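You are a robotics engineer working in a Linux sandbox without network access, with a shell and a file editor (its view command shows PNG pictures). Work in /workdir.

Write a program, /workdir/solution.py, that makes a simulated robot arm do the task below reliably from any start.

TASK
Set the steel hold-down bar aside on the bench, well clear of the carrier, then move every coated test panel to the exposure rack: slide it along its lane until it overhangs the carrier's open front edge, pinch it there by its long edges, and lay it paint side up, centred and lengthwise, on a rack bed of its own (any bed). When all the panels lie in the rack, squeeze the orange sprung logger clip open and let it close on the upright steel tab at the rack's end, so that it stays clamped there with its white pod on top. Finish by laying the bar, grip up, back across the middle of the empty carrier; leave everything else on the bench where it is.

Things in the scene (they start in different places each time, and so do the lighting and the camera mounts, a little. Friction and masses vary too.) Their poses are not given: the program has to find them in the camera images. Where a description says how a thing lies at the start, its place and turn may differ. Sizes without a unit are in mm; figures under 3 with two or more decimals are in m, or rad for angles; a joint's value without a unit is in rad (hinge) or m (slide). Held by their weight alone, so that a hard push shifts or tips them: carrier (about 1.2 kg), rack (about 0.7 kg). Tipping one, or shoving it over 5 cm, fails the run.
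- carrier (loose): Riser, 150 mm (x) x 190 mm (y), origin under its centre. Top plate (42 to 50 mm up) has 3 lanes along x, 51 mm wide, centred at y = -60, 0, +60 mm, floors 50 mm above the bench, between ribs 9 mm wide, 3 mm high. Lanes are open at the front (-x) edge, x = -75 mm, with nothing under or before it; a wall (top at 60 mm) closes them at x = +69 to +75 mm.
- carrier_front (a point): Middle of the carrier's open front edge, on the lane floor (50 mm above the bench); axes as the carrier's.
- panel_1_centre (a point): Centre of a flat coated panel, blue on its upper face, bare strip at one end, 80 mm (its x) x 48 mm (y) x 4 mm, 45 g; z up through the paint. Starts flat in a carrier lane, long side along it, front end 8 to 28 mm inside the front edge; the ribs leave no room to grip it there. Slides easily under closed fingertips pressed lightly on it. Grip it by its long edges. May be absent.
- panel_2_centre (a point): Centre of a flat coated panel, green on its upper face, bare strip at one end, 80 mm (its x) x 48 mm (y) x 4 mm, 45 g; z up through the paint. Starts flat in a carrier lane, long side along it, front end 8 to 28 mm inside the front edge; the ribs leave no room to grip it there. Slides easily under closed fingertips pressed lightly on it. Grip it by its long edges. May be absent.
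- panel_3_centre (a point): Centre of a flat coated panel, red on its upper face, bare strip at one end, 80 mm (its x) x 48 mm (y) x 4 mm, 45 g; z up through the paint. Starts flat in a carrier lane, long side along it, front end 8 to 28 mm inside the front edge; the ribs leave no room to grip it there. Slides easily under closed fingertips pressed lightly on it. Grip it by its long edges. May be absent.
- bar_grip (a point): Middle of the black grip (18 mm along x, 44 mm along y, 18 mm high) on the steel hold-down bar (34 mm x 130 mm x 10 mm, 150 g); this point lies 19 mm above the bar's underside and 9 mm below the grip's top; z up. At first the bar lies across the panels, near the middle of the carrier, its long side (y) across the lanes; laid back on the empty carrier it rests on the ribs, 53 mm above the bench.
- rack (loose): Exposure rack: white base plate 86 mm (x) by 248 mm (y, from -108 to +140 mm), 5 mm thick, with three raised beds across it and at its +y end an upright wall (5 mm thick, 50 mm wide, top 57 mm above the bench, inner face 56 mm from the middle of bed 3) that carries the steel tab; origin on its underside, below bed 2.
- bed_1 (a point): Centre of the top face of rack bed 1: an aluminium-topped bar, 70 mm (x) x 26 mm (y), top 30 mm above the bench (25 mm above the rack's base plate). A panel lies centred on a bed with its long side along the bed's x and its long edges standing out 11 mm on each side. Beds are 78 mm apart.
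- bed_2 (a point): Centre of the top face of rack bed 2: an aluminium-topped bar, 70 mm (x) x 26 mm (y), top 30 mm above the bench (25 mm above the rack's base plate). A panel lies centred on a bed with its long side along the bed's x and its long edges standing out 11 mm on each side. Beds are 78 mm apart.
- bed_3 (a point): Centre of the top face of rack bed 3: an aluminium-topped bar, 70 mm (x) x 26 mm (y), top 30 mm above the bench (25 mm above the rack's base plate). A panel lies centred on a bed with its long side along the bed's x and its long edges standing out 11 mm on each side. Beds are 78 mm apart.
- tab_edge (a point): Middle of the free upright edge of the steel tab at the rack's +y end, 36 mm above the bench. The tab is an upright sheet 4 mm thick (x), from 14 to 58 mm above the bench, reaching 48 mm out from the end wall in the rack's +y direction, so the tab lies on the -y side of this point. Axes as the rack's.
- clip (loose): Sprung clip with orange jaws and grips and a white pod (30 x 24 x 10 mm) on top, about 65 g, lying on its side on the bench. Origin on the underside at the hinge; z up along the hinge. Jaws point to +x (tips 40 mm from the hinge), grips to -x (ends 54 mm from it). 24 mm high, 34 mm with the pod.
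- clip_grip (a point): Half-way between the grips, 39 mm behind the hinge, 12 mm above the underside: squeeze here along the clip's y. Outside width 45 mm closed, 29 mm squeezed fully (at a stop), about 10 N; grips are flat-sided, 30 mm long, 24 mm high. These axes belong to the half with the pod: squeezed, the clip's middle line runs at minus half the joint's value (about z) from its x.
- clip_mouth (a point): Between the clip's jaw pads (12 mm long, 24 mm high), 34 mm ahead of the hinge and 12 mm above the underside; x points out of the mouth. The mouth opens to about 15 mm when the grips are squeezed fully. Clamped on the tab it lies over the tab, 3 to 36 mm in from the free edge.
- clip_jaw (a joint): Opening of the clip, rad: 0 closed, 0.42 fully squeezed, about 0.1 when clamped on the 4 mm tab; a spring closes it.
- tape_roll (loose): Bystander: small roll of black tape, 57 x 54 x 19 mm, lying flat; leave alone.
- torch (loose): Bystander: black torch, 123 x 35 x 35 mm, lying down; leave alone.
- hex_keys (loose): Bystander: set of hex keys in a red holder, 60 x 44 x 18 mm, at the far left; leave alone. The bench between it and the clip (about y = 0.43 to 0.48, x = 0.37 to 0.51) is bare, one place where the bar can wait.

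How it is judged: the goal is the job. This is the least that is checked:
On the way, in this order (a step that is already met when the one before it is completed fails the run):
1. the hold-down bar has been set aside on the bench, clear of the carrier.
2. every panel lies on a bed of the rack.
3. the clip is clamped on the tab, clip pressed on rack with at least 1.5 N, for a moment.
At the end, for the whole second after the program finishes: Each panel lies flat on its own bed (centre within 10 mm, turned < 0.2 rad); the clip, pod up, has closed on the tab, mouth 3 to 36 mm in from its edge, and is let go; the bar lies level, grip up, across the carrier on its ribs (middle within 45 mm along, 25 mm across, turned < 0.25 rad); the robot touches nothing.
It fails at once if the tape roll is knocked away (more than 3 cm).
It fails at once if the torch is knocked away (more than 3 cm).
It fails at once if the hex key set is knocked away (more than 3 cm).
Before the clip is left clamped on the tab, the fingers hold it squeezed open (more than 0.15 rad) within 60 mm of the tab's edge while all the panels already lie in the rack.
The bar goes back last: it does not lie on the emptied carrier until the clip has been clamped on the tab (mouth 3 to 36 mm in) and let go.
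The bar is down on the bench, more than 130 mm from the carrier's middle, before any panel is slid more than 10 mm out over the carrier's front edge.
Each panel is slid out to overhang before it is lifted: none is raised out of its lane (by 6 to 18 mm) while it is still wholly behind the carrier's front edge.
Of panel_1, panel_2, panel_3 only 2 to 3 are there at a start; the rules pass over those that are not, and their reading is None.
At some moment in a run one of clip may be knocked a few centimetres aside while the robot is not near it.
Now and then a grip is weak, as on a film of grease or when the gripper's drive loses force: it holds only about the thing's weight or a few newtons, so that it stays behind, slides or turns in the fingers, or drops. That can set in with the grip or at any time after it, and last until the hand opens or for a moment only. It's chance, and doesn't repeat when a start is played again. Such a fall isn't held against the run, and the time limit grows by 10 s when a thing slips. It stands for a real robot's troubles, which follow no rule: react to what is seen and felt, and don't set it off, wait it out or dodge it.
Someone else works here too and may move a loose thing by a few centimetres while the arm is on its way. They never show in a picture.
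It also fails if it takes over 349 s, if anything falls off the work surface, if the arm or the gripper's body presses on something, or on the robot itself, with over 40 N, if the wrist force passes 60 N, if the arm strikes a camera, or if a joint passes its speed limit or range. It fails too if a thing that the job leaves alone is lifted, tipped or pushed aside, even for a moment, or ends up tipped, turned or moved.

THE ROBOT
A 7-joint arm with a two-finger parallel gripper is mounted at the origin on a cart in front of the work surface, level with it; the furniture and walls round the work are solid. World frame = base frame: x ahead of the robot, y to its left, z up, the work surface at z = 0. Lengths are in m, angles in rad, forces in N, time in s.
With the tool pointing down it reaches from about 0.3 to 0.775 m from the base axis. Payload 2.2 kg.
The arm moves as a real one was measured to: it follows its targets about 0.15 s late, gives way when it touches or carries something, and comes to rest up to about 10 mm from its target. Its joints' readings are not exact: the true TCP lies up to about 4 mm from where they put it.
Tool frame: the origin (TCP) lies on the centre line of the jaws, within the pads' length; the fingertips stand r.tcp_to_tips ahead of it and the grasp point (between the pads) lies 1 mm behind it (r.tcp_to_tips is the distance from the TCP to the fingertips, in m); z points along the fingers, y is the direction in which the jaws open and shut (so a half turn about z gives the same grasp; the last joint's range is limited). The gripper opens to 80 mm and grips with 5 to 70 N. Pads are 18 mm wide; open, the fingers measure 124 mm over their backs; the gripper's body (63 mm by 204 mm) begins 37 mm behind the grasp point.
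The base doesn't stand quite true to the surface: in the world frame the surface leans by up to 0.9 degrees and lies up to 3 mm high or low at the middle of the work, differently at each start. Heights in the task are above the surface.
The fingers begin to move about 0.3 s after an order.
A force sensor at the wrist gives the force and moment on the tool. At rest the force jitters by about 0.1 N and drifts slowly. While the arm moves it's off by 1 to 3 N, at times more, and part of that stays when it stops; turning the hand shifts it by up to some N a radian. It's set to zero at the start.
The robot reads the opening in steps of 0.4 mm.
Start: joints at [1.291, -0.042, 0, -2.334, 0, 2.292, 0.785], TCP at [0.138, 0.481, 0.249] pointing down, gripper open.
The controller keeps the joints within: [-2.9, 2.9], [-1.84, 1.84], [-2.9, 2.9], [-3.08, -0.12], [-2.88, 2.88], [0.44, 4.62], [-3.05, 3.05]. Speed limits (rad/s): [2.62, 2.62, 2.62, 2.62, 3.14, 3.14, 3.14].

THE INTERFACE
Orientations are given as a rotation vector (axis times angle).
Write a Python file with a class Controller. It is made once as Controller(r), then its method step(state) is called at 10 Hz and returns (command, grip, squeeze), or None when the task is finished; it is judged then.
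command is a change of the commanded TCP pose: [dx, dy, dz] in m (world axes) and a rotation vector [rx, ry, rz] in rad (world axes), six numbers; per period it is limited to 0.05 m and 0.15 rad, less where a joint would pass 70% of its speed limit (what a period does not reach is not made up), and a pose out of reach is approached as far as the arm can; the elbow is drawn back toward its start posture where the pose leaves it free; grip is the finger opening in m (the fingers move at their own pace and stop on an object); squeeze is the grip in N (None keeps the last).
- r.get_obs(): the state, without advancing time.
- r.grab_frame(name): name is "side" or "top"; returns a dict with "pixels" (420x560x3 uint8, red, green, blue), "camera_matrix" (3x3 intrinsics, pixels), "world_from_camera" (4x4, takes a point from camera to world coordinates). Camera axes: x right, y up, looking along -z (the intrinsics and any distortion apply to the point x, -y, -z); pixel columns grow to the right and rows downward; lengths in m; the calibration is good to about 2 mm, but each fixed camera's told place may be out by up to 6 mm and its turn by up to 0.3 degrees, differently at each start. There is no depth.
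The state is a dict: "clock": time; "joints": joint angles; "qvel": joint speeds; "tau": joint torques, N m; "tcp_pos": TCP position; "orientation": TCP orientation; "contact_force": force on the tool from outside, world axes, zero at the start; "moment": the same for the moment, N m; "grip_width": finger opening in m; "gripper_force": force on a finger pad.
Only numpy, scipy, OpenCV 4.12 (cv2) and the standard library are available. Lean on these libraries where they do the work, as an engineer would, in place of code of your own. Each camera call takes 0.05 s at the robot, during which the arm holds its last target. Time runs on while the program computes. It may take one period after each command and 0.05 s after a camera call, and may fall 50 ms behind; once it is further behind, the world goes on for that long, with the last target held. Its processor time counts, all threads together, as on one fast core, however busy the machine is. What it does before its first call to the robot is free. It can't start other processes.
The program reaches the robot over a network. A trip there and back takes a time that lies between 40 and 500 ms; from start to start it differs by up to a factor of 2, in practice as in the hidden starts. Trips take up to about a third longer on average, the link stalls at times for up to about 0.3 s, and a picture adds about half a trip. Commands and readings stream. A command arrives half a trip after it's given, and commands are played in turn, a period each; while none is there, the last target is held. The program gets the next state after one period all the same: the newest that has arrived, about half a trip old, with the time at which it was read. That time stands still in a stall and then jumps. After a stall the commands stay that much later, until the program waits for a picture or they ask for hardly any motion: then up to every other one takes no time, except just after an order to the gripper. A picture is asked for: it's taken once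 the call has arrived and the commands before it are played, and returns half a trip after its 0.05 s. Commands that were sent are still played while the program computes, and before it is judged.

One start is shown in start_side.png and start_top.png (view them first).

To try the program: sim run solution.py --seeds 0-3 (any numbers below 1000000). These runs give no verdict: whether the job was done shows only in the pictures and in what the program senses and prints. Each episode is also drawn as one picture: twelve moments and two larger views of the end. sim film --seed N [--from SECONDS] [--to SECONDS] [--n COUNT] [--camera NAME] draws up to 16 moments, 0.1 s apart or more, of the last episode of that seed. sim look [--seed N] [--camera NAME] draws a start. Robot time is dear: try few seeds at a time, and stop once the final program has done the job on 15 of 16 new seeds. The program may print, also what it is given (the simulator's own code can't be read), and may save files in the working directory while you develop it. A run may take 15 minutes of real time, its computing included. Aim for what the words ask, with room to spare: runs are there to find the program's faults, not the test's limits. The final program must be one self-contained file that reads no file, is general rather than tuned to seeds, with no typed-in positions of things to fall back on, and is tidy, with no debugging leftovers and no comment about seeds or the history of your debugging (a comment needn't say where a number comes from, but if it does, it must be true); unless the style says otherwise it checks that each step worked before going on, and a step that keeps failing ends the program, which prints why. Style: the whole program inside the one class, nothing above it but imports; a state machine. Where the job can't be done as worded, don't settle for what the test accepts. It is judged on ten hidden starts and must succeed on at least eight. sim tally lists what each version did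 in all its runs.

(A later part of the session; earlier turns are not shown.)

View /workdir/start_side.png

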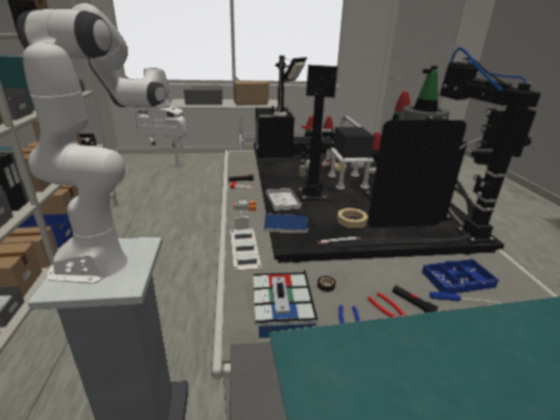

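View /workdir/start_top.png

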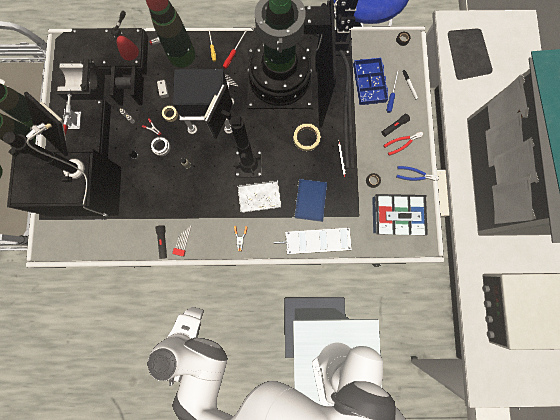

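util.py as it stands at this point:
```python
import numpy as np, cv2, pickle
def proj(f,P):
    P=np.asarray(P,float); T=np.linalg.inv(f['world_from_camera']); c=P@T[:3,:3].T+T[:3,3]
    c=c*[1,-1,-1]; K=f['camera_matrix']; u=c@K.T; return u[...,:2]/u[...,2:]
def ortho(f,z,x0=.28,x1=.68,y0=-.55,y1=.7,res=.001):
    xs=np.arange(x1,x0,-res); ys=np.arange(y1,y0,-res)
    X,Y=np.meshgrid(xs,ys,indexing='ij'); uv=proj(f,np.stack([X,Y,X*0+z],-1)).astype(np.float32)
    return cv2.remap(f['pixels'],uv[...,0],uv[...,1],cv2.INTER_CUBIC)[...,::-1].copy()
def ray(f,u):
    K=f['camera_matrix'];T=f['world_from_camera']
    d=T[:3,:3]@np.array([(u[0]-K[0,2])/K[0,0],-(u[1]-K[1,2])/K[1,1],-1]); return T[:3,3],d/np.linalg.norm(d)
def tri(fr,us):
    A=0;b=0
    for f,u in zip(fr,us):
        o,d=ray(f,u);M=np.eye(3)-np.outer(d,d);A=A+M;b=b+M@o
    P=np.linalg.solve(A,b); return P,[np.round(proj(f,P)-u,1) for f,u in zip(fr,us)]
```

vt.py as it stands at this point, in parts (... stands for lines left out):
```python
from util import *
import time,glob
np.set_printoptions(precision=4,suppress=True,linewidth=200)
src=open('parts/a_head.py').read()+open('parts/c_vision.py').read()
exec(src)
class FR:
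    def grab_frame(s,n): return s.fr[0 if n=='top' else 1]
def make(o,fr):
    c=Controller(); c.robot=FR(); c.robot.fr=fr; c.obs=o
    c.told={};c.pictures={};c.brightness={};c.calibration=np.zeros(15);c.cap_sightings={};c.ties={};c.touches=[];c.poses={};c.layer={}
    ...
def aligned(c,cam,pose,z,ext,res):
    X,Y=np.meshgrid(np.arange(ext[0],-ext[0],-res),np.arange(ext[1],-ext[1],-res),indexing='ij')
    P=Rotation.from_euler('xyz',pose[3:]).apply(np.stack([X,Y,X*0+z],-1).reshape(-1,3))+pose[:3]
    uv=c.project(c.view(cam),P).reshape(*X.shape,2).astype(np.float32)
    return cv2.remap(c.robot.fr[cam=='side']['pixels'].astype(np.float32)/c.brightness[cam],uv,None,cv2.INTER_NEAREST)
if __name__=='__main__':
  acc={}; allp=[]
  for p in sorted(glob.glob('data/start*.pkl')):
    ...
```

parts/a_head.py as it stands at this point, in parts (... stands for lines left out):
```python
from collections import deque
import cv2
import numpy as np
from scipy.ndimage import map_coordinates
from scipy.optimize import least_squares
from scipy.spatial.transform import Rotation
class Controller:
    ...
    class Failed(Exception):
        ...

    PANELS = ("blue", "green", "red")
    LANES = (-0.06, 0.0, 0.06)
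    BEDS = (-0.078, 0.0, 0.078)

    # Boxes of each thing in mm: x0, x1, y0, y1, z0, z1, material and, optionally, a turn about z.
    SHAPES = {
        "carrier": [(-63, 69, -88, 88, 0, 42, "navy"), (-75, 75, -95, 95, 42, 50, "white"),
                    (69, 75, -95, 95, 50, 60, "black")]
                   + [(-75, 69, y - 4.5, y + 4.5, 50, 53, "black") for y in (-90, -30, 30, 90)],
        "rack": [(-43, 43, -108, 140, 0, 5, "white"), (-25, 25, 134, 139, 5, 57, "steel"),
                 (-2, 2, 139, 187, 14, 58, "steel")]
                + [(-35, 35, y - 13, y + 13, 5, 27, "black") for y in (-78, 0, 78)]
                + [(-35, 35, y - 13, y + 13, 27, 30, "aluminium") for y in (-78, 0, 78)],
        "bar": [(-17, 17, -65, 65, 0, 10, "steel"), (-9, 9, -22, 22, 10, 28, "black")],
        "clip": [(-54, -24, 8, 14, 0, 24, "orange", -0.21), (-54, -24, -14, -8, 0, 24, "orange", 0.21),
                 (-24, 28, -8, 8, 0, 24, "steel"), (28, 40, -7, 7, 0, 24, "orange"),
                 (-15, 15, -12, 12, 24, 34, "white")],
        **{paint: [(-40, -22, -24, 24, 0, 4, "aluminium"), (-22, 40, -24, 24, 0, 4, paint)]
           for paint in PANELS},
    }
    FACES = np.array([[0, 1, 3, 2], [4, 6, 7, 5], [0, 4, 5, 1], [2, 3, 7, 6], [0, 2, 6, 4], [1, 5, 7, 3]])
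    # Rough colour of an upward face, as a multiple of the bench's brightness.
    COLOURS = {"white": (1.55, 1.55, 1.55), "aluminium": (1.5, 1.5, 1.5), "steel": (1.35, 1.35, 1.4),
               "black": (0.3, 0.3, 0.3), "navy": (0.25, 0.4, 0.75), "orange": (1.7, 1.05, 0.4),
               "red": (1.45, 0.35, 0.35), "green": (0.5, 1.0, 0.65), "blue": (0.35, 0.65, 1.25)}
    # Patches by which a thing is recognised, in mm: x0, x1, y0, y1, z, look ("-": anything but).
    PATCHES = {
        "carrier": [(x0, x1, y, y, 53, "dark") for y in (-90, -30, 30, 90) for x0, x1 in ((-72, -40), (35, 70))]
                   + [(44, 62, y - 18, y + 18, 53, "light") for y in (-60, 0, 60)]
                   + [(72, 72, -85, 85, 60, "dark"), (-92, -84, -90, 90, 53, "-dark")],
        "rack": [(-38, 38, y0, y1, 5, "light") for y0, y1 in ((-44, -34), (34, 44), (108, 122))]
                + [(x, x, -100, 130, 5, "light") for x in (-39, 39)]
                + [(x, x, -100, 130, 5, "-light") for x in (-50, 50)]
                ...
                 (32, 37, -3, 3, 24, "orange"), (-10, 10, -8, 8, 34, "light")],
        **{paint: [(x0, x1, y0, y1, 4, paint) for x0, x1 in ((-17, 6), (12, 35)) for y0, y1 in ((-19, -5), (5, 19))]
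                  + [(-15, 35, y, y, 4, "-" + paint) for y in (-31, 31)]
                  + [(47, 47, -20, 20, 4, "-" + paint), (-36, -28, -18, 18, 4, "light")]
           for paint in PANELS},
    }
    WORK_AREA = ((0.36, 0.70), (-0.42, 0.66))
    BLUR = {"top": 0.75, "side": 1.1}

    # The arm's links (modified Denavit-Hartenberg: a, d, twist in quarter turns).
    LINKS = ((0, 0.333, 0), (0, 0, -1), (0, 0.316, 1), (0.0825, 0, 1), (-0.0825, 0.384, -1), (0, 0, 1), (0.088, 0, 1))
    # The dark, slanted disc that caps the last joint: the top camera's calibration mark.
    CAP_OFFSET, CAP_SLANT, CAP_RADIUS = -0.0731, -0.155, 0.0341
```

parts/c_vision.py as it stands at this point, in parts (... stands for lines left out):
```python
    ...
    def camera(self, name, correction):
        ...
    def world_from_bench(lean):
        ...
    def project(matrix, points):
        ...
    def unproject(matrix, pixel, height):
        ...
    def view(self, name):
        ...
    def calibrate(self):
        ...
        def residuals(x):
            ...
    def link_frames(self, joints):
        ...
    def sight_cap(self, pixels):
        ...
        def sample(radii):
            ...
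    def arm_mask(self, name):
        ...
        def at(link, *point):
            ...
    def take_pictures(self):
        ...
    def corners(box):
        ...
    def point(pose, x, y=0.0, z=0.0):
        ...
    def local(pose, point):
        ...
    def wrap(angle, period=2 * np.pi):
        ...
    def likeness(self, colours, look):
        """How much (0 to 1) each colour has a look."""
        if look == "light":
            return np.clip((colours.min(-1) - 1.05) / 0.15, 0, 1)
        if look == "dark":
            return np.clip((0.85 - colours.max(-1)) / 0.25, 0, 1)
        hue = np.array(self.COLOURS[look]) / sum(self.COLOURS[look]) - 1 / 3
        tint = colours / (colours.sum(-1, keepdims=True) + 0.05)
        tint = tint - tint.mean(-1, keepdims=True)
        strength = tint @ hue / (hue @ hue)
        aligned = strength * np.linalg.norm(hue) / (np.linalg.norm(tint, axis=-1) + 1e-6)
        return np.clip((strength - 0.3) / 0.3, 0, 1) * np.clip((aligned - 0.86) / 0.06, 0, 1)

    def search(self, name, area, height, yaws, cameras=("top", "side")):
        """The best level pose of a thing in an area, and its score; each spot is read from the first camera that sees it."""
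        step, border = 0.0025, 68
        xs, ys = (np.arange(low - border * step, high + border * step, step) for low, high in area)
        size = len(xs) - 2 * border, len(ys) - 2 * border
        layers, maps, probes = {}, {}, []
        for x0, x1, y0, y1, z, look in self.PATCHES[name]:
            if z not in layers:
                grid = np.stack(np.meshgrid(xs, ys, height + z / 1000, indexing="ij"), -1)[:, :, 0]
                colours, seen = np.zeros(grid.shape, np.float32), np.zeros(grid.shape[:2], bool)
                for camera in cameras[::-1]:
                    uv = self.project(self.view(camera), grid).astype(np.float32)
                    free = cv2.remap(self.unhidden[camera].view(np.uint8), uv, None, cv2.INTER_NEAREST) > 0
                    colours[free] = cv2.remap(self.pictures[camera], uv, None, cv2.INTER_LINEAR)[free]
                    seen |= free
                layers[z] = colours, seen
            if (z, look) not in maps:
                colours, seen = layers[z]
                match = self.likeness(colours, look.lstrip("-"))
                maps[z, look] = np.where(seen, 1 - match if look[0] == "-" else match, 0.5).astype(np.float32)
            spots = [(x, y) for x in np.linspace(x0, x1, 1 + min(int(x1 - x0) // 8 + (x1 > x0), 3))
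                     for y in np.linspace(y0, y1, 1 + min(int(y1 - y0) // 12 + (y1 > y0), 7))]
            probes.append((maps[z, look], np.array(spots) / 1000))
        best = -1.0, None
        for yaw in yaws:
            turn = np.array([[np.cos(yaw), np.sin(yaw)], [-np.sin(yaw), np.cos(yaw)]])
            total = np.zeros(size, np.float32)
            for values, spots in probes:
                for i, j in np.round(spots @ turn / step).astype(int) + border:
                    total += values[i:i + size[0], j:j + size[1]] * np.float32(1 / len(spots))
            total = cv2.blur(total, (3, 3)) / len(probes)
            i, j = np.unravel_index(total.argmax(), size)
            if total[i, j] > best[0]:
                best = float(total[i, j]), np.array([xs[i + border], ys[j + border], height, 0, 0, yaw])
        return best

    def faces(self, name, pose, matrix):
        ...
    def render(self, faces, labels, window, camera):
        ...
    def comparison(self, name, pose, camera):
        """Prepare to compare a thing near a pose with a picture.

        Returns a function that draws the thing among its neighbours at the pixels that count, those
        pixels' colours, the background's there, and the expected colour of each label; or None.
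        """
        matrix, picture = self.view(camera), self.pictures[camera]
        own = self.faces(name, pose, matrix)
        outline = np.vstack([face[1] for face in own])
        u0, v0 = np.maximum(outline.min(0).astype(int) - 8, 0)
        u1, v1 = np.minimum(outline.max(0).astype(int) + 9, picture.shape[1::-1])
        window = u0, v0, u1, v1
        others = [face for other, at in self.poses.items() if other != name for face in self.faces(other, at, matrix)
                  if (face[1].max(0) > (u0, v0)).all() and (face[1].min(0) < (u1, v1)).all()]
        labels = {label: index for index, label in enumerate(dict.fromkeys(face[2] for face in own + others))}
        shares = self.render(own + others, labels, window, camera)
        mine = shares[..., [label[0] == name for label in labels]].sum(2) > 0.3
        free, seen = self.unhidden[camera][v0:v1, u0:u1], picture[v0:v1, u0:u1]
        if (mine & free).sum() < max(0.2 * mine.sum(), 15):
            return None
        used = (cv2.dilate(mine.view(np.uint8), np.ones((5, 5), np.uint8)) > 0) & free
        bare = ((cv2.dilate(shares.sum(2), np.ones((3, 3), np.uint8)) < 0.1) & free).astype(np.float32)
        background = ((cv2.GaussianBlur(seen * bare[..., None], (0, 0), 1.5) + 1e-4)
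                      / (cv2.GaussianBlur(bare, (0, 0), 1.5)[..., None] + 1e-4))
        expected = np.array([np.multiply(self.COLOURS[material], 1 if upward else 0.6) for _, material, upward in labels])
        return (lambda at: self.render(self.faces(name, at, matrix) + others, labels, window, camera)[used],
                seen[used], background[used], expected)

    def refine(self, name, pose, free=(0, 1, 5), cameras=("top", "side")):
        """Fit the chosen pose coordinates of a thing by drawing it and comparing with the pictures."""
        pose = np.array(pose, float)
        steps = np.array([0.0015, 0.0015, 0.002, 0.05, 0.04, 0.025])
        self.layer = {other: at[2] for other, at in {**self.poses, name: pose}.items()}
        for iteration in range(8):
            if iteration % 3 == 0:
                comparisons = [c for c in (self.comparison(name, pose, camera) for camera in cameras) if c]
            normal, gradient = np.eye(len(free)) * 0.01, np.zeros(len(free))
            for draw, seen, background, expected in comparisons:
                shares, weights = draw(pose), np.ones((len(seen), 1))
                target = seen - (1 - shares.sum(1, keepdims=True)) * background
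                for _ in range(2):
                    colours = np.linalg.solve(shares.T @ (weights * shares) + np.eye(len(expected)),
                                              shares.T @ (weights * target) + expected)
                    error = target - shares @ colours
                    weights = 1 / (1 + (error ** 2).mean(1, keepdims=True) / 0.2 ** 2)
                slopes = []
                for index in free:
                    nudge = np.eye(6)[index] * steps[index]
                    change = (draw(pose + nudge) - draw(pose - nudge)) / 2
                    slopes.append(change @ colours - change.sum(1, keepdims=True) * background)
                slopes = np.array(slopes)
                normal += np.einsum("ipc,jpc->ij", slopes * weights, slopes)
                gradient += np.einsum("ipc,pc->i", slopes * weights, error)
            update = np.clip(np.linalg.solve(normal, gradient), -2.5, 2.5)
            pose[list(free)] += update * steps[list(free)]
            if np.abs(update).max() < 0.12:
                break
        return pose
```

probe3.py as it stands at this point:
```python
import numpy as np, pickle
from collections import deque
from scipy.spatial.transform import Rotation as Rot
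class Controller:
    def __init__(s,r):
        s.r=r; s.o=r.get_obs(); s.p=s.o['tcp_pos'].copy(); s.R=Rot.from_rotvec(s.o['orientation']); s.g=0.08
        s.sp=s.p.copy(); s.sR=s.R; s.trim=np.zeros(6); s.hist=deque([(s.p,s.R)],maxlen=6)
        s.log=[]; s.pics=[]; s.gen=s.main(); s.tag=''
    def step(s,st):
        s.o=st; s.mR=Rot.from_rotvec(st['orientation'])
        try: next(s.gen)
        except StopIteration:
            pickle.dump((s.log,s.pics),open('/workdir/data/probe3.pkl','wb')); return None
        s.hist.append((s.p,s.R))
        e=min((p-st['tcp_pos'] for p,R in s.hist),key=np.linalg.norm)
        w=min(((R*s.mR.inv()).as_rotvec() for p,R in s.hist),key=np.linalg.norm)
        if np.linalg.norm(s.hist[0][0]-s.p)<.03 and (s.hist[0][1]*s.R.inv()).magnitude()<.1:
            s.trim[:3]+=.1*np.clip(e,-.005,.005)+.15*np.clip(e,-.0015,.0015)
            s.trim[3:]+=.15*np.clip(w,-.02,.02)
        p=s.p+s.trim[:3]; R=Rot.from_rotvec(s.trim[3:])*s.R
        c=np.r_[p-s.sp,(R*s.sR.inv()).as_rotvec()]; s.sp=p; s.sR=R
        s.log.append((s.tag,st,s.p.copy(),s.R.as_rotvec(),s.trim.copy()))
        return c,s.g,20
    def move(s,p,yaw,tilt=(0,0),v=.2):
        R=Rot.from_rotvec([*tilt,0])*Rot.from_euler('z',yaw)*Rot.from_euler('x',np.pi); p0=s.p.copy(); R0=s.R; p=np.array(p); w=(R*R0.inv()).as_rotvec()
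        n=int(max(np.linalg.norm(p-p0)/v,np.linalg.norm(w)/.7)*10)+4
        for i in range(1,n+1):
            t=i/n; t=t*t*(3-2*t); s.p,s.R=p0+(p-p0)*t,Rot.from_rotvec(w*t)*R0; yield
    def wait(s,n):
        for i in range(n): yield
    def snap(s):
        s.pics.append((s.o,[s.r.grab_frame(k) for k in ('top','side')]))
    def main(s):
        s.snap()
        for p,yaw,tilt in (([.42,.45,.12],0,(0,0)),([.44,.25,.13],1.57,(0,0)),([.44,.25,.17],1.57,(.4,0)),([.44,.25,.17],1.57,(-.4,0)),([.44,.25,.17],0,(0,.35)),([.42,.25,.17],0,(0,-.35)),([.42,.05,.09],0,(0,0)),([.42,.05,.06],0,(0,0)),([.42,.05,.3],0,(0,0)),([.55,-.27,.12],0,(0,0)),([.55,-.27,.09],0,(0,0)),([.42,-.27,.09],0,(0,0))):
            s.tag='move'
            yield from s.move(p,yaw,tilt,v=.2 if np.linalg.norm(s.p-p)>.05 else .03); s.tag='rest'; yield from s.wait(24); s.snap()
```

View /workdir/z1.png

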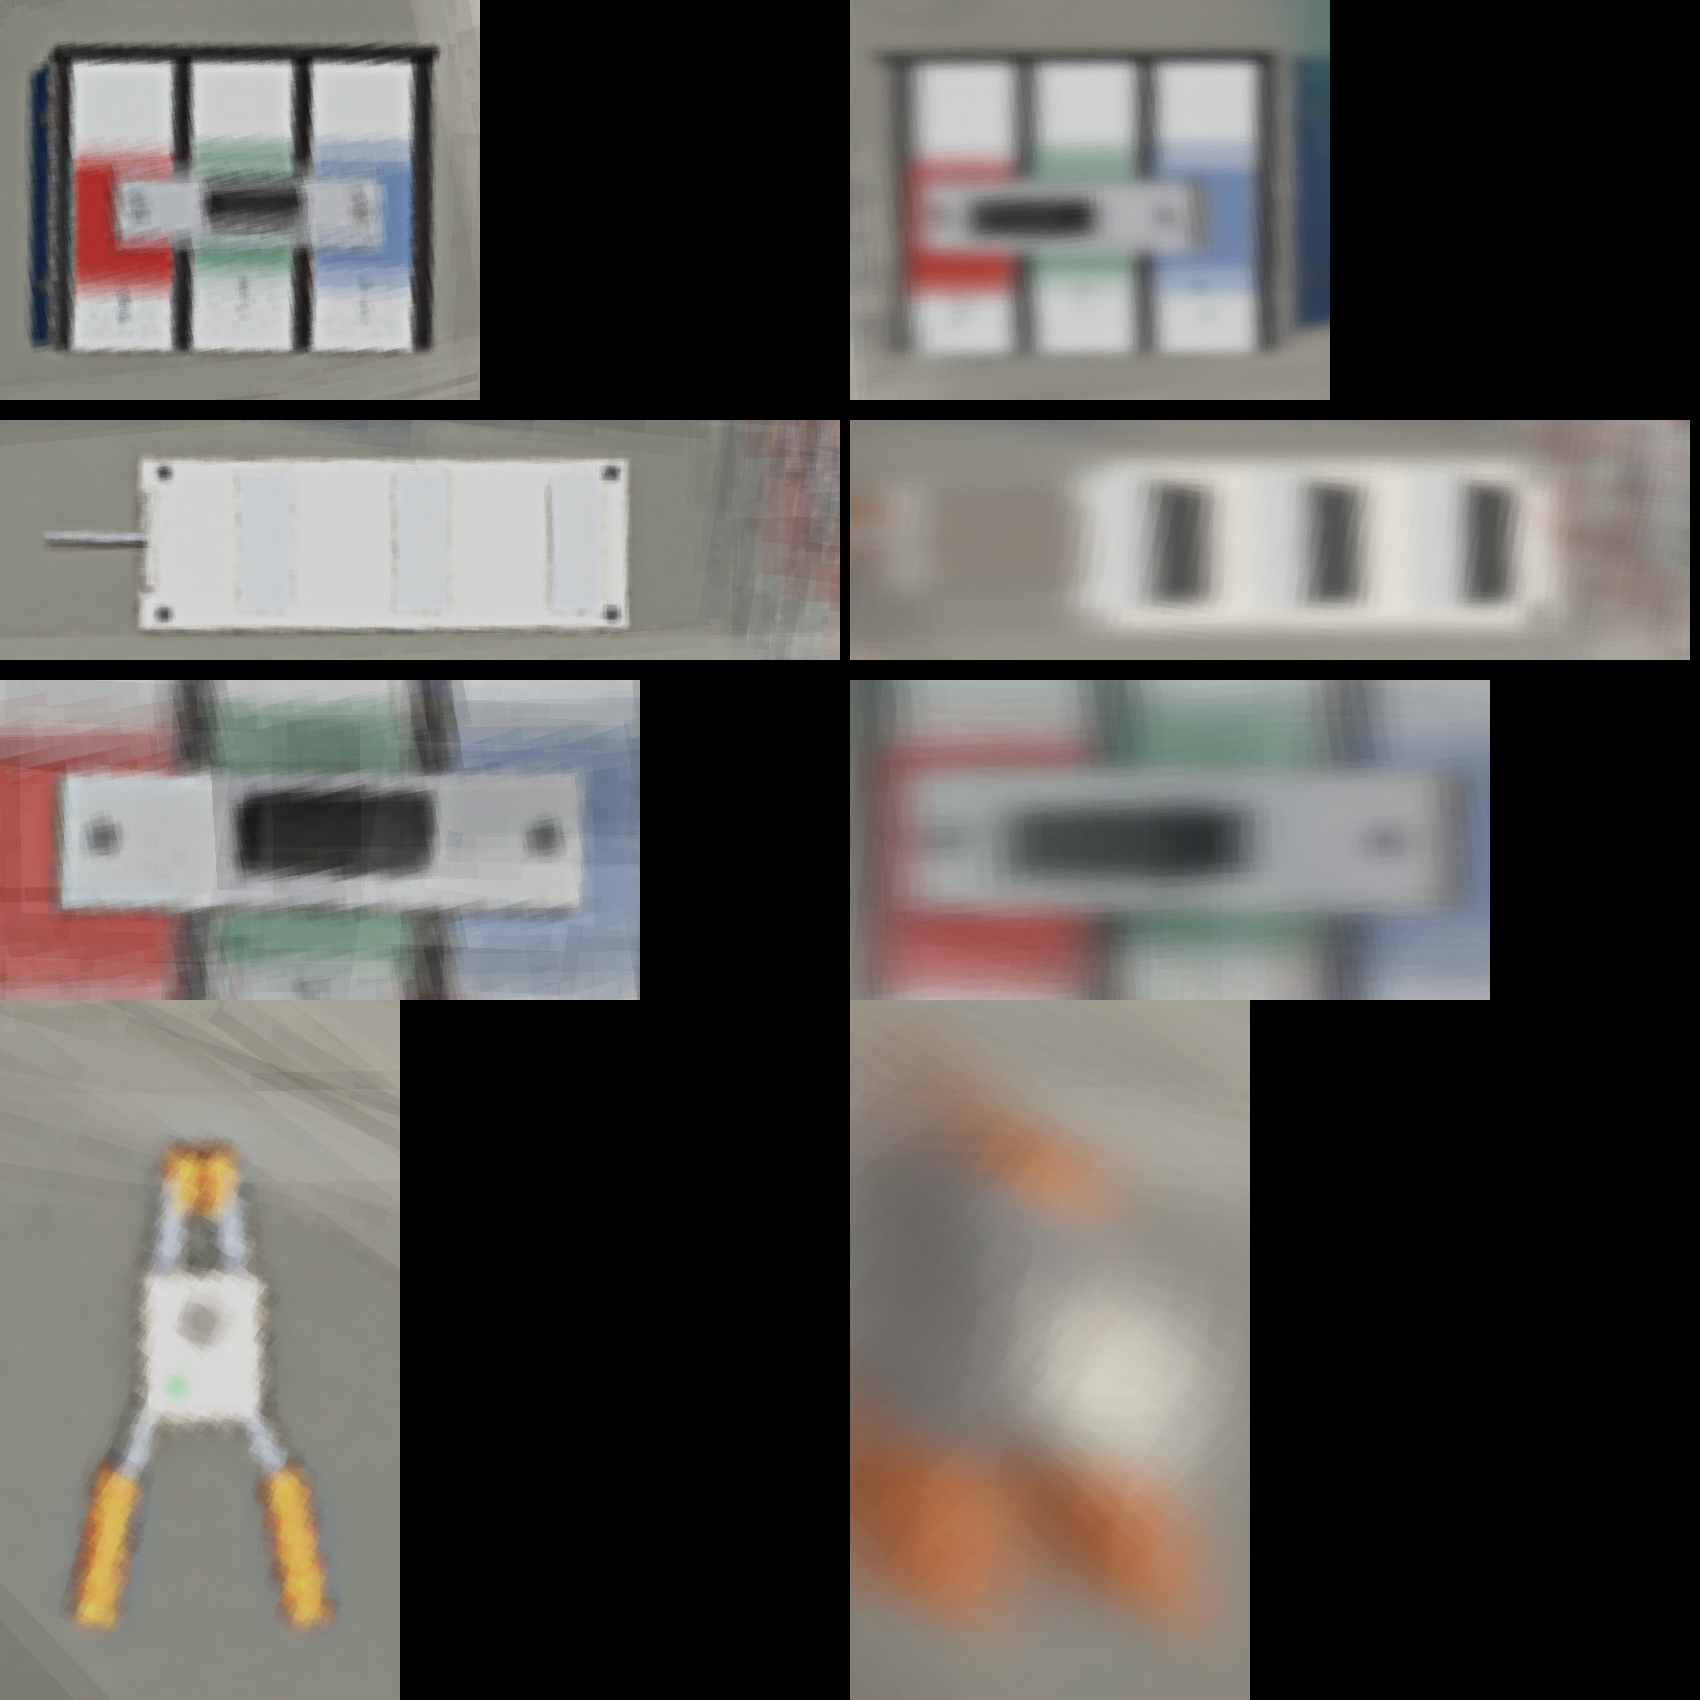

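```bash
cd /workdir; python3 - <<'E'
import re
h=open('parts/a_head.py').read()
a=h.index('        "clip": [(-54, -24, 8'); b=h.index('        **{paint: [(-40, -22')
h=h[:a]+'''        "clip": [(-56, -26, 7.5, 14.5, 0, 24, "orange", -0.21), (-56, -26, -14.5, -7.5, 0, 24, "orange", 0.21),
                 (-28, -5, -1, 2, 0, 24, "steel", -0.55), (-28, -5, -2, 1, 0, 24, "steel", 0.55),
                 (-5, 28, -9, -6, 0, 24, "steel", 0.08), (-5, 28, 6, 9, 0, 24, "steel", -0.08),
                 (28, 40, -7, 0, 0, 24, "orange"), (28, 40, 0, 7, 0, 24, "orange"),
                 (-15, 15, -12, 12, 24, 34, "white")],
'''+h[b:]
h=h.replace('''    # Patches by''','''    HUES = {"red": (-20, 10), "orange": (15, 58), "green": (110, 175), "blue": (195, 240)}
    # Patches by''')
open('parts/a_head.py','w').write(h)
v=open('parts/c_vision.py').read()
a=v.index('        hue = np.array(self.COLOURS'); b=v.index('    def search')
v=v[:a]+'''        hue, saturation, value = cv2.split(cv2.cvtColor(colours, cv2.COLOR_RGB2HSV))
        low, high = self.HUES[look]
        return np.clip((saturation - 0.17) / 0.13, 0, 1) * ((hue - low) % 360 < high - low) * (value > 0.5)

'''+v[b:]
v=v.replace('(colours.min(-1) - 1.05) / 0.15','(colours.min(-1) - 1.03) / 0.12')
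v=v.replace('''match, 0.5).astype''','''match, 0.65).astype''')
v=v.replace('''            probes.append((maps[z, look], np.array(spots) / 1000))''','''            probes[look == self.PATCHES[name][0][5]].append((maps[z, look], np.array(spots) / 1000))''')
v=v.replace("layers, maps, probes = {}, {}, []","layers, maps, probes = {}, {}, ([], [])")
v=v.replace('''            total = np.zeros(size, np.float32)
            for values, spots in probes:
                for i, j in np.round(spots @ turn / step).astype(int) + border:
                    total += values[i:i + size[0], j:j + size[1]] * np.float32(1 / len(spots))
            total = cv2.blur(total, (3, 3)) / len(probes)
''','''            sums = np.zeros((2, *size), np.float32)
            for part, group in zip(sums, probes):
                for values, spots in group:
                    for i, j in np.round(spots @ turn / step).astype(int) + border:
                        part += values[i:i + size[0], j:j + size[1]] * np.float32(1 / len(spots) / len(group))
            total = cv2.GaussianBlur(sums[0] * sums[1], (0, 0), 0.6)
''')
open('parts/c_vision.py','w').write(v)
E
cat > vt2.py <<'E'
from vt import *
cols={}
for p in sorted(glob.glob('data/start*.pkl')):
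    o,fr=pickle.load(open(p,'rb')); c=make(o,fr); line=p[-6:-4]
    def area(q,r): return ((q[0]-r,q[0]+r),(q[1]-r,q[1]+r))
    for n,h,yaws in (('carrier',0,np.arange(-.6,.6,.05)),('rack',0,np.arange(-.5,.5,.05)),('bar',.054,np.arange(-.6,.6,.1)),('clip',0,np.arange(0,6.28,.1)),('blue',.05,0),('green',.05,0),('red',.05,0)):
        A=c.WORK_AREA if h==0 else area(c.poses['carrier'],.09)
        if n in c.PANELS: yaws=[c.poses['carrier'][5]]
        s,pose=c.search(n,A,h,yaws); s2,p2=c.search(n,A,h,yaws,('side',))
        line+=' | %s %.2f %.2f d%2.0f'%(n,s,s2,1e3*np.linalg.norm(pose[:2]-p2[:2]))
        if s>.2: c.poses[n]=c.refine(n,pose,cameras=('top',))
    print(line)
    d=[]
    for n in list(c.poses):
        c.poses[n]=c.refine(n,c.poses[n],cameras=('top',)); q=c.refine(n,c.poses[n],cameras=('side',)); d.append(((q-c.poses[n])[[0,1,5]]*1e3).round(0).astype(int))
        for cam,qq in (('top',c.poses[n]),('side',q)):
            draw,seen,bg,exp=c.comparison(n,qq,cam); sh=draw(qq); tg=seen-(1-sh.sum(1,keepdims=True))*bg
            col=np.linalg.solve(sh.T@sh+.3*np.eye(len(exp)),sh.T@tg+.3*exp)
            for l,cc in zip(dict.fromkeys(f[2] for f in c.faces(n,qq,c.view(cam))),col): cols.setdefault((cam,)+l,[]).append(cc)
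    print('     ',*d, [(1e3*c.local(c.poses['carrier'],c.poses[n])[:2]).round(0) for n in c.poses if n in c.PANELS])
for k in sorted(cols): print(k,np.mean(cols[k],0).round(2),np.std(cols[k],0).round(2))
E
OMP_NUM_THREADS=1 OPENBLAS_NUM_THREADS=1 python3 vt2.py
```

```text
00 | carrier 0.96 0.55 d 4 | rack 0.99 0.96 d 0 | bar 0.86 0.66 d 4 | clip 0.97 0.93 d 8 | blue 0.64 0.69 d 0 | green 0.00 0.01 d180 | red 0.72 0.52 d 6
      [ 0 -2  0] [-1  6  0] [ 0 -1 14] [ -3  10 -47] [ 0 -1 13] [ 0  1 39] [array([-12., -61.]), array([-11.,  58.])]
01 | carrier 0.94 0.72 d 8 | rack 0.97 0.74 d 8 | bar 0.81 0.49 d13 | clip 0.91 1.00 d13 | blue 0.63 0.64 d 5 | green 0.41 0.33 d 7 | red 0.72 0.56 d 8
      [  5  -5 -12] [ 3 -2 -4] [ 3 -8 -7] [  4  -6 -49] [  3  -4 -21] [ 3 -3 30] [ 3 -3 -1] [array([-22., -60.]), array([-17.,  -2.]), array([-20.,  58.])]
02 | carrier 0.90 0.48 d 8 | rack 0.98 0.93 d 3 | bar 0.90 0.68 d 8 | clip 0.94 0.98 d 6 | blue 0.17 0.19 d190 | green 0.46 0.36 d 8 | red 0.71 0.52 d 2
      [-1 -6  8] [-2  5 -1] [-2 -3  4] [-2  5 15] [ 0 -3 21] [-1 -2  8] [array([-23.,  -2.]), array([-19.,  58.])]
03 | carrier 0.84 0.58 d10 | rack 0.99 0.92 d 6 | bar 0.80 0.50 d13 | clip 0.97 0.95 d17 | blue 0.68 0.69 d 8 | green 0.35 0.30 d10 | red 0.71 0.54 d10
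      [ 1 -8  0] [ 3 -9  2] [ 1 -7  2] [  3 -16   2] [ 2  0 58] [ 2 -4 -1] [ 2 -7 38] [array([-26., -61.]), array([-14.,  -1.]), array([-20.,  58.])]
04 | carrier 0.91 0.43 d 7 | rack 0.94 0.89 d 2 | bar 0.85 0.53 d 7 | clip 0.94 0.94 d 0 | blue 0.09 0.19 d197 | green 0.36 0.29 d 4 | red 0.67 0.45 d 5
      [ 5 -4 -1] [ 2  2 17] [ 4 -2 10] [ 1  0 11] [ 4 -2  6] [ 4 -2 13] [array([-10.,  -1.]), array([-19.,  59.])]
05 | carrier 0.84 0.47 d10 | rack 0.98 0.78 d 4 | bar 0.79 0.56 d13 | clip 0.92 0.83 d10 | blue 0.04 0.08 d197 | green 0.43 0.34 d 8 | red 0.71 0.45 d 0
      [ 1 -9  7] [-1  3  5] [ 1 -6 10] [-2  9  3] [ 2 -5 12] [ 1 -4 17] [array([-27.,  -1.]), array([-19.,  58.])]
06 | carrier 0.88 0.55 d 8 | rack 0.82 0.77 d15 | bar 0.87 0.64 d 3 | clip 0.89 0.96 d13 | blue 0.59 0.69 d 8 | green 0.32 0.30 d 8 | red 0.71 0.56 d13
      [  1   6 -12] [  2   7 -15] [ 1  7 -6] [ 4 14 26] [-1  5  9] [  0   6 -22] [ 1  8 16] [array([ -8., -61.]), array([-15.,  -1.]), array([-28.,  59.])]
07 | carrier 0.92 0.47 d11 | rack 0.99 0.95 d 9 | bar 0.84 0.52 d11 | clip 0.95 0.93 d 9 | blue 0.74 0.71 d13 | green 0.35 0.33 d 9 | red 0.71 0.43 d18
      [-7 -5  0] [-7  0  4] [ -7  -5 -23] [-7  3 14] [ -4   3 -15] [-7 -4  4] [-6 -3 26] [array([-22., -60.]), array([-12.,  -1.]), array([-24.,  58.])]
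08 | carrier 0.88 0.40 d 5 | rack 0.97 0.89 d 8 | bar 0.78 0.67 d 7 | clip 0.95 0.97 d 5 | blue 0.69 0.68 d 4 | green 0.00 0.00 d 0 | red 0.72 0.51 d 3
      [ 0 -3 -4] [0 0 1] [ 0 -1 -4] [ 1 -5 -3] [ 0 -1 21] [ 0 -1  3] [array([-11., -61.]), array([-24.,  59.])]
09 | carrier 0.94 0.53 d 7 | rack 0.96 0.95 d11 | bar 0.76 0.64 d 6 | clip 0.94 0.97 d 8 | blue 0.70 0.70 d 8 | green 0.00 0.00 d178 | red 0.69 0.43 d11
      [-5  5 -8] [-6  7 -6] [-5  7 -8] [ -7   2 -11] [-4  4 15] [-5  6 43] [array([-14., -61.]), array([-28.,  59.])]
10 | carrier 0.93 0.37 d 0 | rack 0.99 0.88 d10 | bar 0.87 0.46 d 0 | clip 0.95 0.99 d13 | blue 0.13 0.18 d188 | green 0.36 0.09 d 8 | red 0.68 0.51 d 5
      [ 0  2 -6] [-1  7  0] [0 4 2] [ -2  14 -32] [ 0  4 12] [0 5 3] [array([-19.,  -1.]), array([-16.,  58.])]
11 | carrier 0.98 0.43 d 2 | rack 0.79 0.81 d272 | bar 0.90 0.67 d 6 | clip 0.93 0.92 d 6 | blue 0.20 0.24 d203 | green 0.36 0.13 d 2 | red 0.71 0.50 d 8
Traceback (most recent call last):
  File "/workdir/vt2.py", line 17, in <module>
    draw,seen,bg,exp=c.comparison(n,qq,cam); sh=draw(qq); tg=seen-(1-sh.sum(1,keepdims=True))*bg
    ^^^^^^^^^^^^^^^^
TypeError: cannot unpack non-iterable NoneType object
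```

```bash
cd /workdir; sed -i 's/if s>.2:/if s>.27:/' vt2.py; sed -i 's/(0.85 - colours.max(-1)) \/ 0.25/(0.95 - colours.max(-1)) \/ 0.2/' parts/c_vision.py; OMP_NUM_THREADS=1 OPENBLAS_NUM_THREADS=1 python3 vt2.py | tail -66
```

```text
('side', 'blue', 'blue', False) [0.11 0.25 0.58] [0.41 0.19 0.54]
('side', 'blue', 'blue', True) [0.46 0.69 1.07] [0.04 0.03 0.06]
('side', 'carrier', 'black', False) [1.05 1.05 1.04] [0.56 0.55 0.54]
('side', 'carrier', 'black', True) [0.48 0.47 0.47] [0.1 0.1 0.1]
('side', 'carrier', 'navy', False) [0.34 0.5  0.65] [0.11 0.14 0.1 ]
('side', 'carrier', 'navy', True) [0.25 0.4  0.75] [0. 0. 0.]
('side', 'carrier', 'white', False) [0.81 0.79 0.78] [0.18 0.15 0.14]
('side', 'carrier', 'white', True) [1.56 1.57 1.57] [0.08 0.1  0.12]
('side', 'clip', 'orange', False) [1.   0.65 0.47] [0.12 0.08 0.07]
('side', 'clip', 'orange', True) [1.81 0.97 0.45] [0.11 0.11 0.08]
('side', 'clip', 'steel', False) [0.76 0.77 0.76] [0.12 0.12 0.11]
('side', 'clip', 'steel', True) [1.19 1.33 1.49] [0.1  0.09 0.12]
('side', 'clip', 'white', False) [1.13 1.06 0.99] [0.08 0.08 0.06]
('side', 'clip', 'white', True) [1.66 1.64 1.54] [0.09 0.1  0.15]
('side', 'green', 'aluminium', False) [0.86 0.84 0.82] [0.21 0.23 0.25]
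('side', 'green', 'aluminium', True) [1.47 1.48 1.48] [0.06 0.08 0.14]
('side', 'green', 'green', False) [0.35 0.53 0.4 ] [0.24 0.23 0.19]
('side', 'green', 'green', True) [0.61 0.91 0.75] [0.09 0.07 0.08]
('side', 'rack', 'aluminium', False) [1.44 1.47 1.49] [0.75 0.77 0.79]
('side', 'rack', 'aluminium', True) [1.55 1.56 1.54] [0.06 0.07 0.11]
('side', 'rack', 'black', False) [0.8  0.79 0.76] [0.13 0.12 0.12]
('side', 'rack', 'black', True) [0.3 0.3 0.3] [0. 0. 0.]
('side', 'rack', 'steel', False) [1.03 0.99 0.91] [0.18 0.16 0.14]
('side', 'rack', 'steel', True) [1.44 1.42 1.4 ] [0.12 0.14 0.16]
('side', 'rack', 'white', False) [1.1  1.08 1.04] [0.32 0.3  0.29]
('side', 'rack', 'white', True) [1.82 1.79 1.71] [0.14 0.11 0.11]
('side', 'red', 'aluminium', False) [0.82 0.82 0.81] [0.3  0.29 0.3 ]
('side', 'red', 'aluminium', True) [1.51 1.54 1.54] [0.09 0.1  0.14]
('side', 'red', 'red', False) [0.78 0.41 0.4 ] [0.27 0.19 0.19]
('side', 'red', 'red', True) [1.27 0.46 0.44] [0.09 0.09 0.09]
('top', 'bar', 'black', False) [0.5  0.5  0.52] [0.1  0.09 0.08]
('top', 'bar', 'black', True) [0.35 0.33 0.33] [0.09 0.08 0.08]
('top', 'bar', 'steel', False) [0.51 0.34 0.29] [0.06 0.09 0.08]
('top', 'bar', 'steel', True) [1.32 1.34 1.37] [0.07 0.07 0.07]
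('top', 'blue', 'aluminium', False) [1.02 1.01 0.99] [0.21 0.2  0.19]
('top', 'blue', 'aluminium', True) [1.48 1.49 1.5 ] [0.06 0.05 0.07]
('top', 'blue', 'blue', False) [0.54 0.66 0.87] [0.19 0.15 0.14]
('top', 'blue', 'blue', True) [0.36 0.63 1.08] [0.06 0.05 0.06]
('top', 'carrier', 'black', False) [0.88 0.88 0.9 ] [0.19 0.2  0.2 ]
('top', 'carrier', 'black', True) [0.34 0.33 0.32] [0.09 0.09 0.09]
('top', 'carrier', 'navy', False) [-1.09 -0.79 -0.23] [0.41 0.41 0.45]
('top', 'carrier', 'navy', True) [0.25 0.4  0.75] [0. 0. 0.]
('top', 'carrier', 'white', False) [0.74 0.68 0.55] [0.24 0.21 0.19]
('top', 'carrier', 'white', True) [1.53 1.54 1.54] [0.06 0.05 0.07]
('top', 'clip', 'orange', False) [0.65 0.4  0.37] [0.17 0.13 0.13]
('top', 'clip', 'orange', True) [1.55 1.2  0.63] [0.05 0.1  0.05]
('top', 'clip', 'steel', False) [0.62 0.63 0.67] [0.11 0.11 0.13]
('top', 'clip', 'steel', True) [1.27 1.35 1.52] [0.14 0.16 0.13]
('top', 'clip', 'white', False) [0.89 0.84 0.79] [0.15 0.15 0.14]
('top', 'clip', 'white', True) [1.51 1.5  1.47] [0.05 0.05 0.06]
('top', 'green', 'aluminium', False) [1.02 1.03 1.02] [0.12 0.11 0.11]
('top', 'green', 'aluminium', True) [1.45 1.47 1.47] [0.03 0.03 0.05]
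('top', 'green', 'green', False) [0.47 0.71 0.56] [0.11 0.1  0.1 ]
('top', 'green', 'green', True) [0.48 0.86 0.66] [0.05 0.06 0.06]
('top', 'rack', 'aluminium', False) [1.09 1.07 1.02] [0.31 0.3  0.33]
('top', 'rack', 'aluminium', True) [1.5  1.51 1.52] [0.06 0.05 0.06]
('top', 'rack', 'black', False) [1.52 1.51 1.48] [0.08 0.08 0.07]
('top', 'rack', 'black', True) [0.3 0.3 0.3] [0. 0. 0.]
('top', 'rack', 'steel', False) [0.5  0.48 0.44] [0.12 0.12 0.11]
('top', 'rack', 'steel', True) [1.39 1.39 1.38] [0.07 0.07 0.08]
('top', 'rack', 'white', False) [0.58 0.54 0.44] [0.25 0.25 0.26]
('top', 'rack', 'white', True) [1.54 1.54 1.52] [0.03 0.03 0.03]
('top', 'red', 'aluminium', False) [1.07 1.05 1.03] [0.16 0.16 0.17]
('top', 'red', 'aluminium', True) [1.47 1.48 1.48] [0.06 0.05 0.06]
('top', 'red', 'red', False) [0.99 0.41 0.38] [0.31 0.15 0.13]
('top', 'red', 'red', True) [1.26 0.32 0.29] [0.1  0.05 0.05]
```

```bash
cd /workdir; python3 - <<'E'
v=open('parts/c_vision.py').read()
v=v.replace("+ np.eye(len(expected)),","+ 4 * np.eye(len(expected)),").replace("(weights * target) + expected)","(weights * target) + 4 * expected)")
v=v.replace("1 if upward else 0.6","1 if upward else 0.55")
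open('parts/c_vision.py','w').write(v)
h=open('parts/a_head.py').read()
a=h.index('    COLOURS = ');b=h.index('    HUES')
h=h[:a]+'''    COLOURS = {"white": (1.55, 1.55, 1.55), "aluminium": (1.5, 1.5, 1.5), "steel": (1.35, 1.35, 1.4),
               "black": (0.35, 0.35, 0.35), "slate": (0.9, 0.9, 0.9), "navy": (0.3, 0.55, 0.95),
               "orange": (1.65, 1.1, 0.55), "red": (1.27, 0.35, 0.33), "green": (0.5, 0.88, 0.68),
               "blue": (0.38, 0.65, 1.08)}
'''+h[b:]
h=h.replace('5, 27, "black"','5, 27, "slate"')
open('parts/a_head.py','w').write(h)
E
cat > vt3.py <<'E'
from vt import *
import sys
C=[]
for p in sorted(glob.glob('data/start*.pkl'))[:9]:
    o,fr=pickle.load(open(p,'rb')); c=make(o,fr)
    def area(q,r): return ((q[0]-r,q[0]+r),(q[1]-r,q[1]+r))
    for n,h,yaws in (('carrier',0,np.arange(-.6,.6,.05)),('rack',0,np.arange(-.5,.5,.05)),('bar',.054,np.arange(-.6,.6,.1)),('clip',0,np.arange(0,6.28,.1)),('blue',.05,0),('green',.05,0),('red',.05,0)):
        A=c.WORK_AREA if h==0 else area(c.poses['carrier'],.09)
        if n in c.PANELS: yaws=[c.poses['carrier'][5]]
        s,pose=c.search(n,A,h,yaws)
        if s>.27: c.poses[n]=c.refine(n,pose,cameras=('top',))
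    C.append(c)
def cost(n,shape=None):
    out=[]
    for cam in ('top','side'):
        tot=[]
        for c in C:
            if shape: c.SHAPES[n]=shape; c.boxes[n]=np.array([Rotation.from_euler('z',sum(b[7:])).apply(c.corners(b)/1000) for b in shape])
            q=c.refine(n,c.poses[n],cameras=(cam,))
            draw,seen,bg,exp=c.comparison(n,q,cam); sh=draw(q); tg=seen-(1-sh.sum(1,keepdims=True))*bg
            col=np.linalg.solve(sh.T@sh+4*np.eye(len(exp)),sh.T@tg+4*exp); tot.append(np.log1p(((tg-sh@col)**2).mean(1)/.04).mean())
        out.append(np.mean(tot))
    return np.array(out)
def scan(n,f,x,steps):
    x=list(x);best=cost(n,f(*x));print(n,x,best)
    for rep in range(2):
      for i,s in enumerate(steps):
        for d in (s,-s):
            while True:
                y=list(x);y[i]+=d;k=cost(n,f(*y))
                if k.sum()<best.sum()-2e-4: x,best=y,k
                else: break
    print(n,x,best); cost(n,f(*x))
w=sys.argv[1]
if w=='0':
  scan('carrier',lambda a,b,y:[(a,b,-y,y,0,42,'navy'),(-75, 75, -95, 95, 42, 50, "white"),(69, 75, -95, 95, 50, 60, "black")]+[(-75, 69, y - 4.5, y + 4.5, 50, 53, "black") for y in (-90, -30, 30, 90)],(-66,69,92),(3,3,2))
if w=='1':
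  scan('rack',lambda bx,by,t,wy:[(-43, 43, -108, 140, 0, 5, "white"), (-25, 25, wy, wy+5, 5, 57, "steel"),(-2, 2, wy+5, wy+53, 14, 58, "steel")]+[(-bx, bx, y - by, y + by, 5, t, "slate") for y in (-78, 0, 78)]+ [(-35, 35, y - 13, y + 13, t, 30, "aluminium") for y in (-78, 0, 78)],(33,10,26,134),(1,1,1,1))
if w=='2':
  scan('red',lambda a:[(-40, a, -24, 24, 0, 4, "aluminium"), (a, 40, -24, 24, 0, 4, 'red')],(-22,),(1,))
  for b in (.6,.75,.9,1.05,1.2,1.4):
    Controller.BLUR.update(top=b,side=b); print(b,cost('carrier'),cost('clip'))
if w=='3':
  scan('clip',lambda g0,g1,gy,j0,jy,px,ay:[(g0, g1, gy, 14.5, 0, 24, "orange", -0.21), (g0, g1, -14.5, -gy, 0, 24, "orange", 0.21),
                 (-28, -5, -1, 2, 0, 24, "steel", -0.55), (-28, -5, -2, 1, 0, 24, "steel", 0.55),
                 (-5, j0, -ay-3, -ay, 0, 24, "steel", 0.08), (-5, j0, ay, ay+3, 0, 24, "steel", -0.08),
                 (j0, 40, -jy, 0, 0, 24, "orange"), (j0, 40, 0, jy, 0, 24, "orange"),
                 (px-15, px+15, -12, 12, 24, 34, "white")],(-56,-26,7.5,28,7,0,6),(1,1,1,1,1,1,1))
E
export OMP_NUM_THREADS=1 OPENBLAS_NUM_THREADS=1; for i in 0 1 2 3; do python3 vt3.py $i > o$i.txt & done; wait; cat o?.txt
```

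```text
carrier [-66, 69, 92] [0.112  0.1728]
carrier [-66, 72, 92] [0.1111 0.1716]
rack [33, 10, 26, 134] [0.0872 0.153 ]
rack [30, 4, 27, 137] [0.0835 0.0876]
red [-22] [0.1226 0.3411]
red [-22] [0.1226 0.3411]
0.6 [0.1289 0.2196] [0.1033 0.1235]
0.75 [0.1484 0.1963] [0.1133 0.1147]
0.9 [0.1841 0.1858] [0.1269 0.1111]
1.05 [0.229  0.1838] [0.1416 0.1147]
1.2 [0.2774 0.1908] [0.1577 0.1205]
1.4 [0.3416 0.2093] [0.1817 0.1341]
clip [-56, -26, 7.5, 28, 7, 0, 6] [0.1133 0.1158]
clip [-56, -27, 6.5, 30, 5, 2, 6] [0.0998 0.098 ]
```

```bash
cd /workdir; python3 - <<'E'
h=open('parts/a_head.py').read()
h=h.replace('(-63, 69, -88, 88, 0, 42','(-66, 72, -92, 92, 0, 42').replace('(-35, 35, y - 13, y + 13, 5, 27','(-30, 30, y - 5, y + 5, 5, 27')
h=h.replace('(-56, -26, 7.5, 14.5','(-56, -27, 7, 14.5').replace('(-56, -26, -14.5, -7.5','(-56, -27, -14.5, -7').replace('(28, 40, -7, 0','(28, 40, -5.5, 0').replace('(28, 40, 0, 7','(28, 40, 0, 5.5').replace('(-15, 15, -12, 12, 24','(-14, 16, -12, 12, 24')
h=h.replace('"top": 0.75, "side": 1.1','"top": 0.55, "side": 0.95')
open('parts/a_head.py','w').write(h)
s=open('probe3.py').read()
s=s[:s.index('    def main(s):')].replace('probe3.pkl','probe4.pkl')
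s=s.replace("        e=min((p-st['tcp_pos'] for p,R in s.hist),key=np.linalg.norm)\n","        s.th.append(s.trim.copy()); fl=s.trim-s.th[0]\n        e=min((p-st['tcp_pos'] for p,R in s.hist),key=np.linalg.norm)-fl[:3]\n        if s.tag=='touch': e[2]=0\n")
s=s.replace("key=np.linalg.norm)\n        if np","key=np.linalg.norm)-fl[3:]\n        if np").replace(".1*np.clip(e,-.005,.005)+.15*np.clip(e,-.0015,.0015)",".5*np.clip(e,-.004,.004)").replace(".15*np.clip(w,-.02,.02)",".4*np.clip(w,-.02,.02)").replace("s.log=[];","s.th=deque(maxlen=5); s.log=[];")
s+='''
    def touch(s,name,x,y,z,yaw,lim):
        s.tag='move'
        yield from s.move([x,y,.13],yaw); yield from s.move([x,y,z],yaw,v=.1); s.tag='rest'; yield from s.wait(16)
        f0=s.o['contact_force'].copy(); s.tag='touch'
        for i in range(int(lim/.0012)):
            s.p=s.p+[0,0,-.0012]; yield
            if s.o['contact_force'][2]-f0[2]>2.5: break
        yield from s.wait(3)
        print(name,s.o['tcp_pos'].round(4),(s.o['contact_force']-f0).round(2),s.o['moment'].round(2))
        s.tag='move'
        yield from s.move([x,y,.13],yaw)
    def main(s):
        s.g=0
        yield from s.touch('bench',.49,.42,.025,0,.03)
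        yield from s.touch('plate',.48,.43,.045,1.57,.03)
        yield from s.touch('box',.50,.335,.066,1.57,.04)
        yield from s.touch('box',.505,.23,.066,1.57,.04)
        yield from s.touch('book',.51,.07,.06,1.57,.025)
        yield from s.touch('bench',.47,-.105,.022,1.57*0,.0)  if 0 else s.wait(1)
        yield from s.touch('machine',.40,-.385,.06,0,.03)
        yield from s.touch('machine',.56,-.385,.06,0,.03)
'''
open('probe4.py','w').write(s)
E
sim run probe4.py --seeds 13; python3 - <<'E'
from util import *
np.set_printoptions(precision=1,suppress=True,linewidth=250)
log,pics=pickle.load(open('data/probe4.pkl','rb'))
from scipy.spatial.transform import Rotation as Rot
import itertools
for t,g in itertools.groupby(log,key=lambda l:l[0]):
    g=list(g)
    if t=='rest':
        print(g[0][2]*1e3,(Rot.from_rotvec(g[-1][1]['orientation'])*Rot.from_rotvec(g[-1][3]).inv()).as_rotvec()*1e3)
        print((np.array([l[1]['tcp_pos']-l[2] for l in g])*1e3).T)
    if t=='touch': print('F',np.array([l[1]['contact_force'][2] for l in g]))
E
```

```text
seed 13: stopped at 33.10 s: the force at the wrist passed 60 N (33.1 s)
  peaks (forces smoothed over 0.04 s; joint_speed as a share of its limit): {'wrist_N': 60.06, 'joint_speed': 0.27}
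  printed:
    bench [0.4885 0.4187 0.0121] [-1.36 -1.21  4.01] [-0.2  0.3 -0. ]
    plate [0.4811 0.4308 0.035 ] [-2.08 -1.45  6.87] [-0.22 -0.11 -0.07]
    box [0.4985 0.334  0.0534] [-1.   -0.31  4.22] [-0.1  -0.07 -0.02]
    box [0.5038 0.2293 0.0523] [-1.07  0.24  5.93] [-0.11 -0.13 -0.02]
seed 13 drawn, picture: /workdir/pics/film_17_13.png
1 run
Traceback (most recent call last):
  File "<stdin>", line 3, in <module>
FileNotFoundError: [Errno 2] No such file or directory: 'data/probe4.pkl'
```

```bash
cd /workdir; sim film --seed 13 --from 30 --to 33.1 --n 6
```

```text
picture: /workdir/pics/part_0_13.png
```

View /workdir/pics/part_0_13.png

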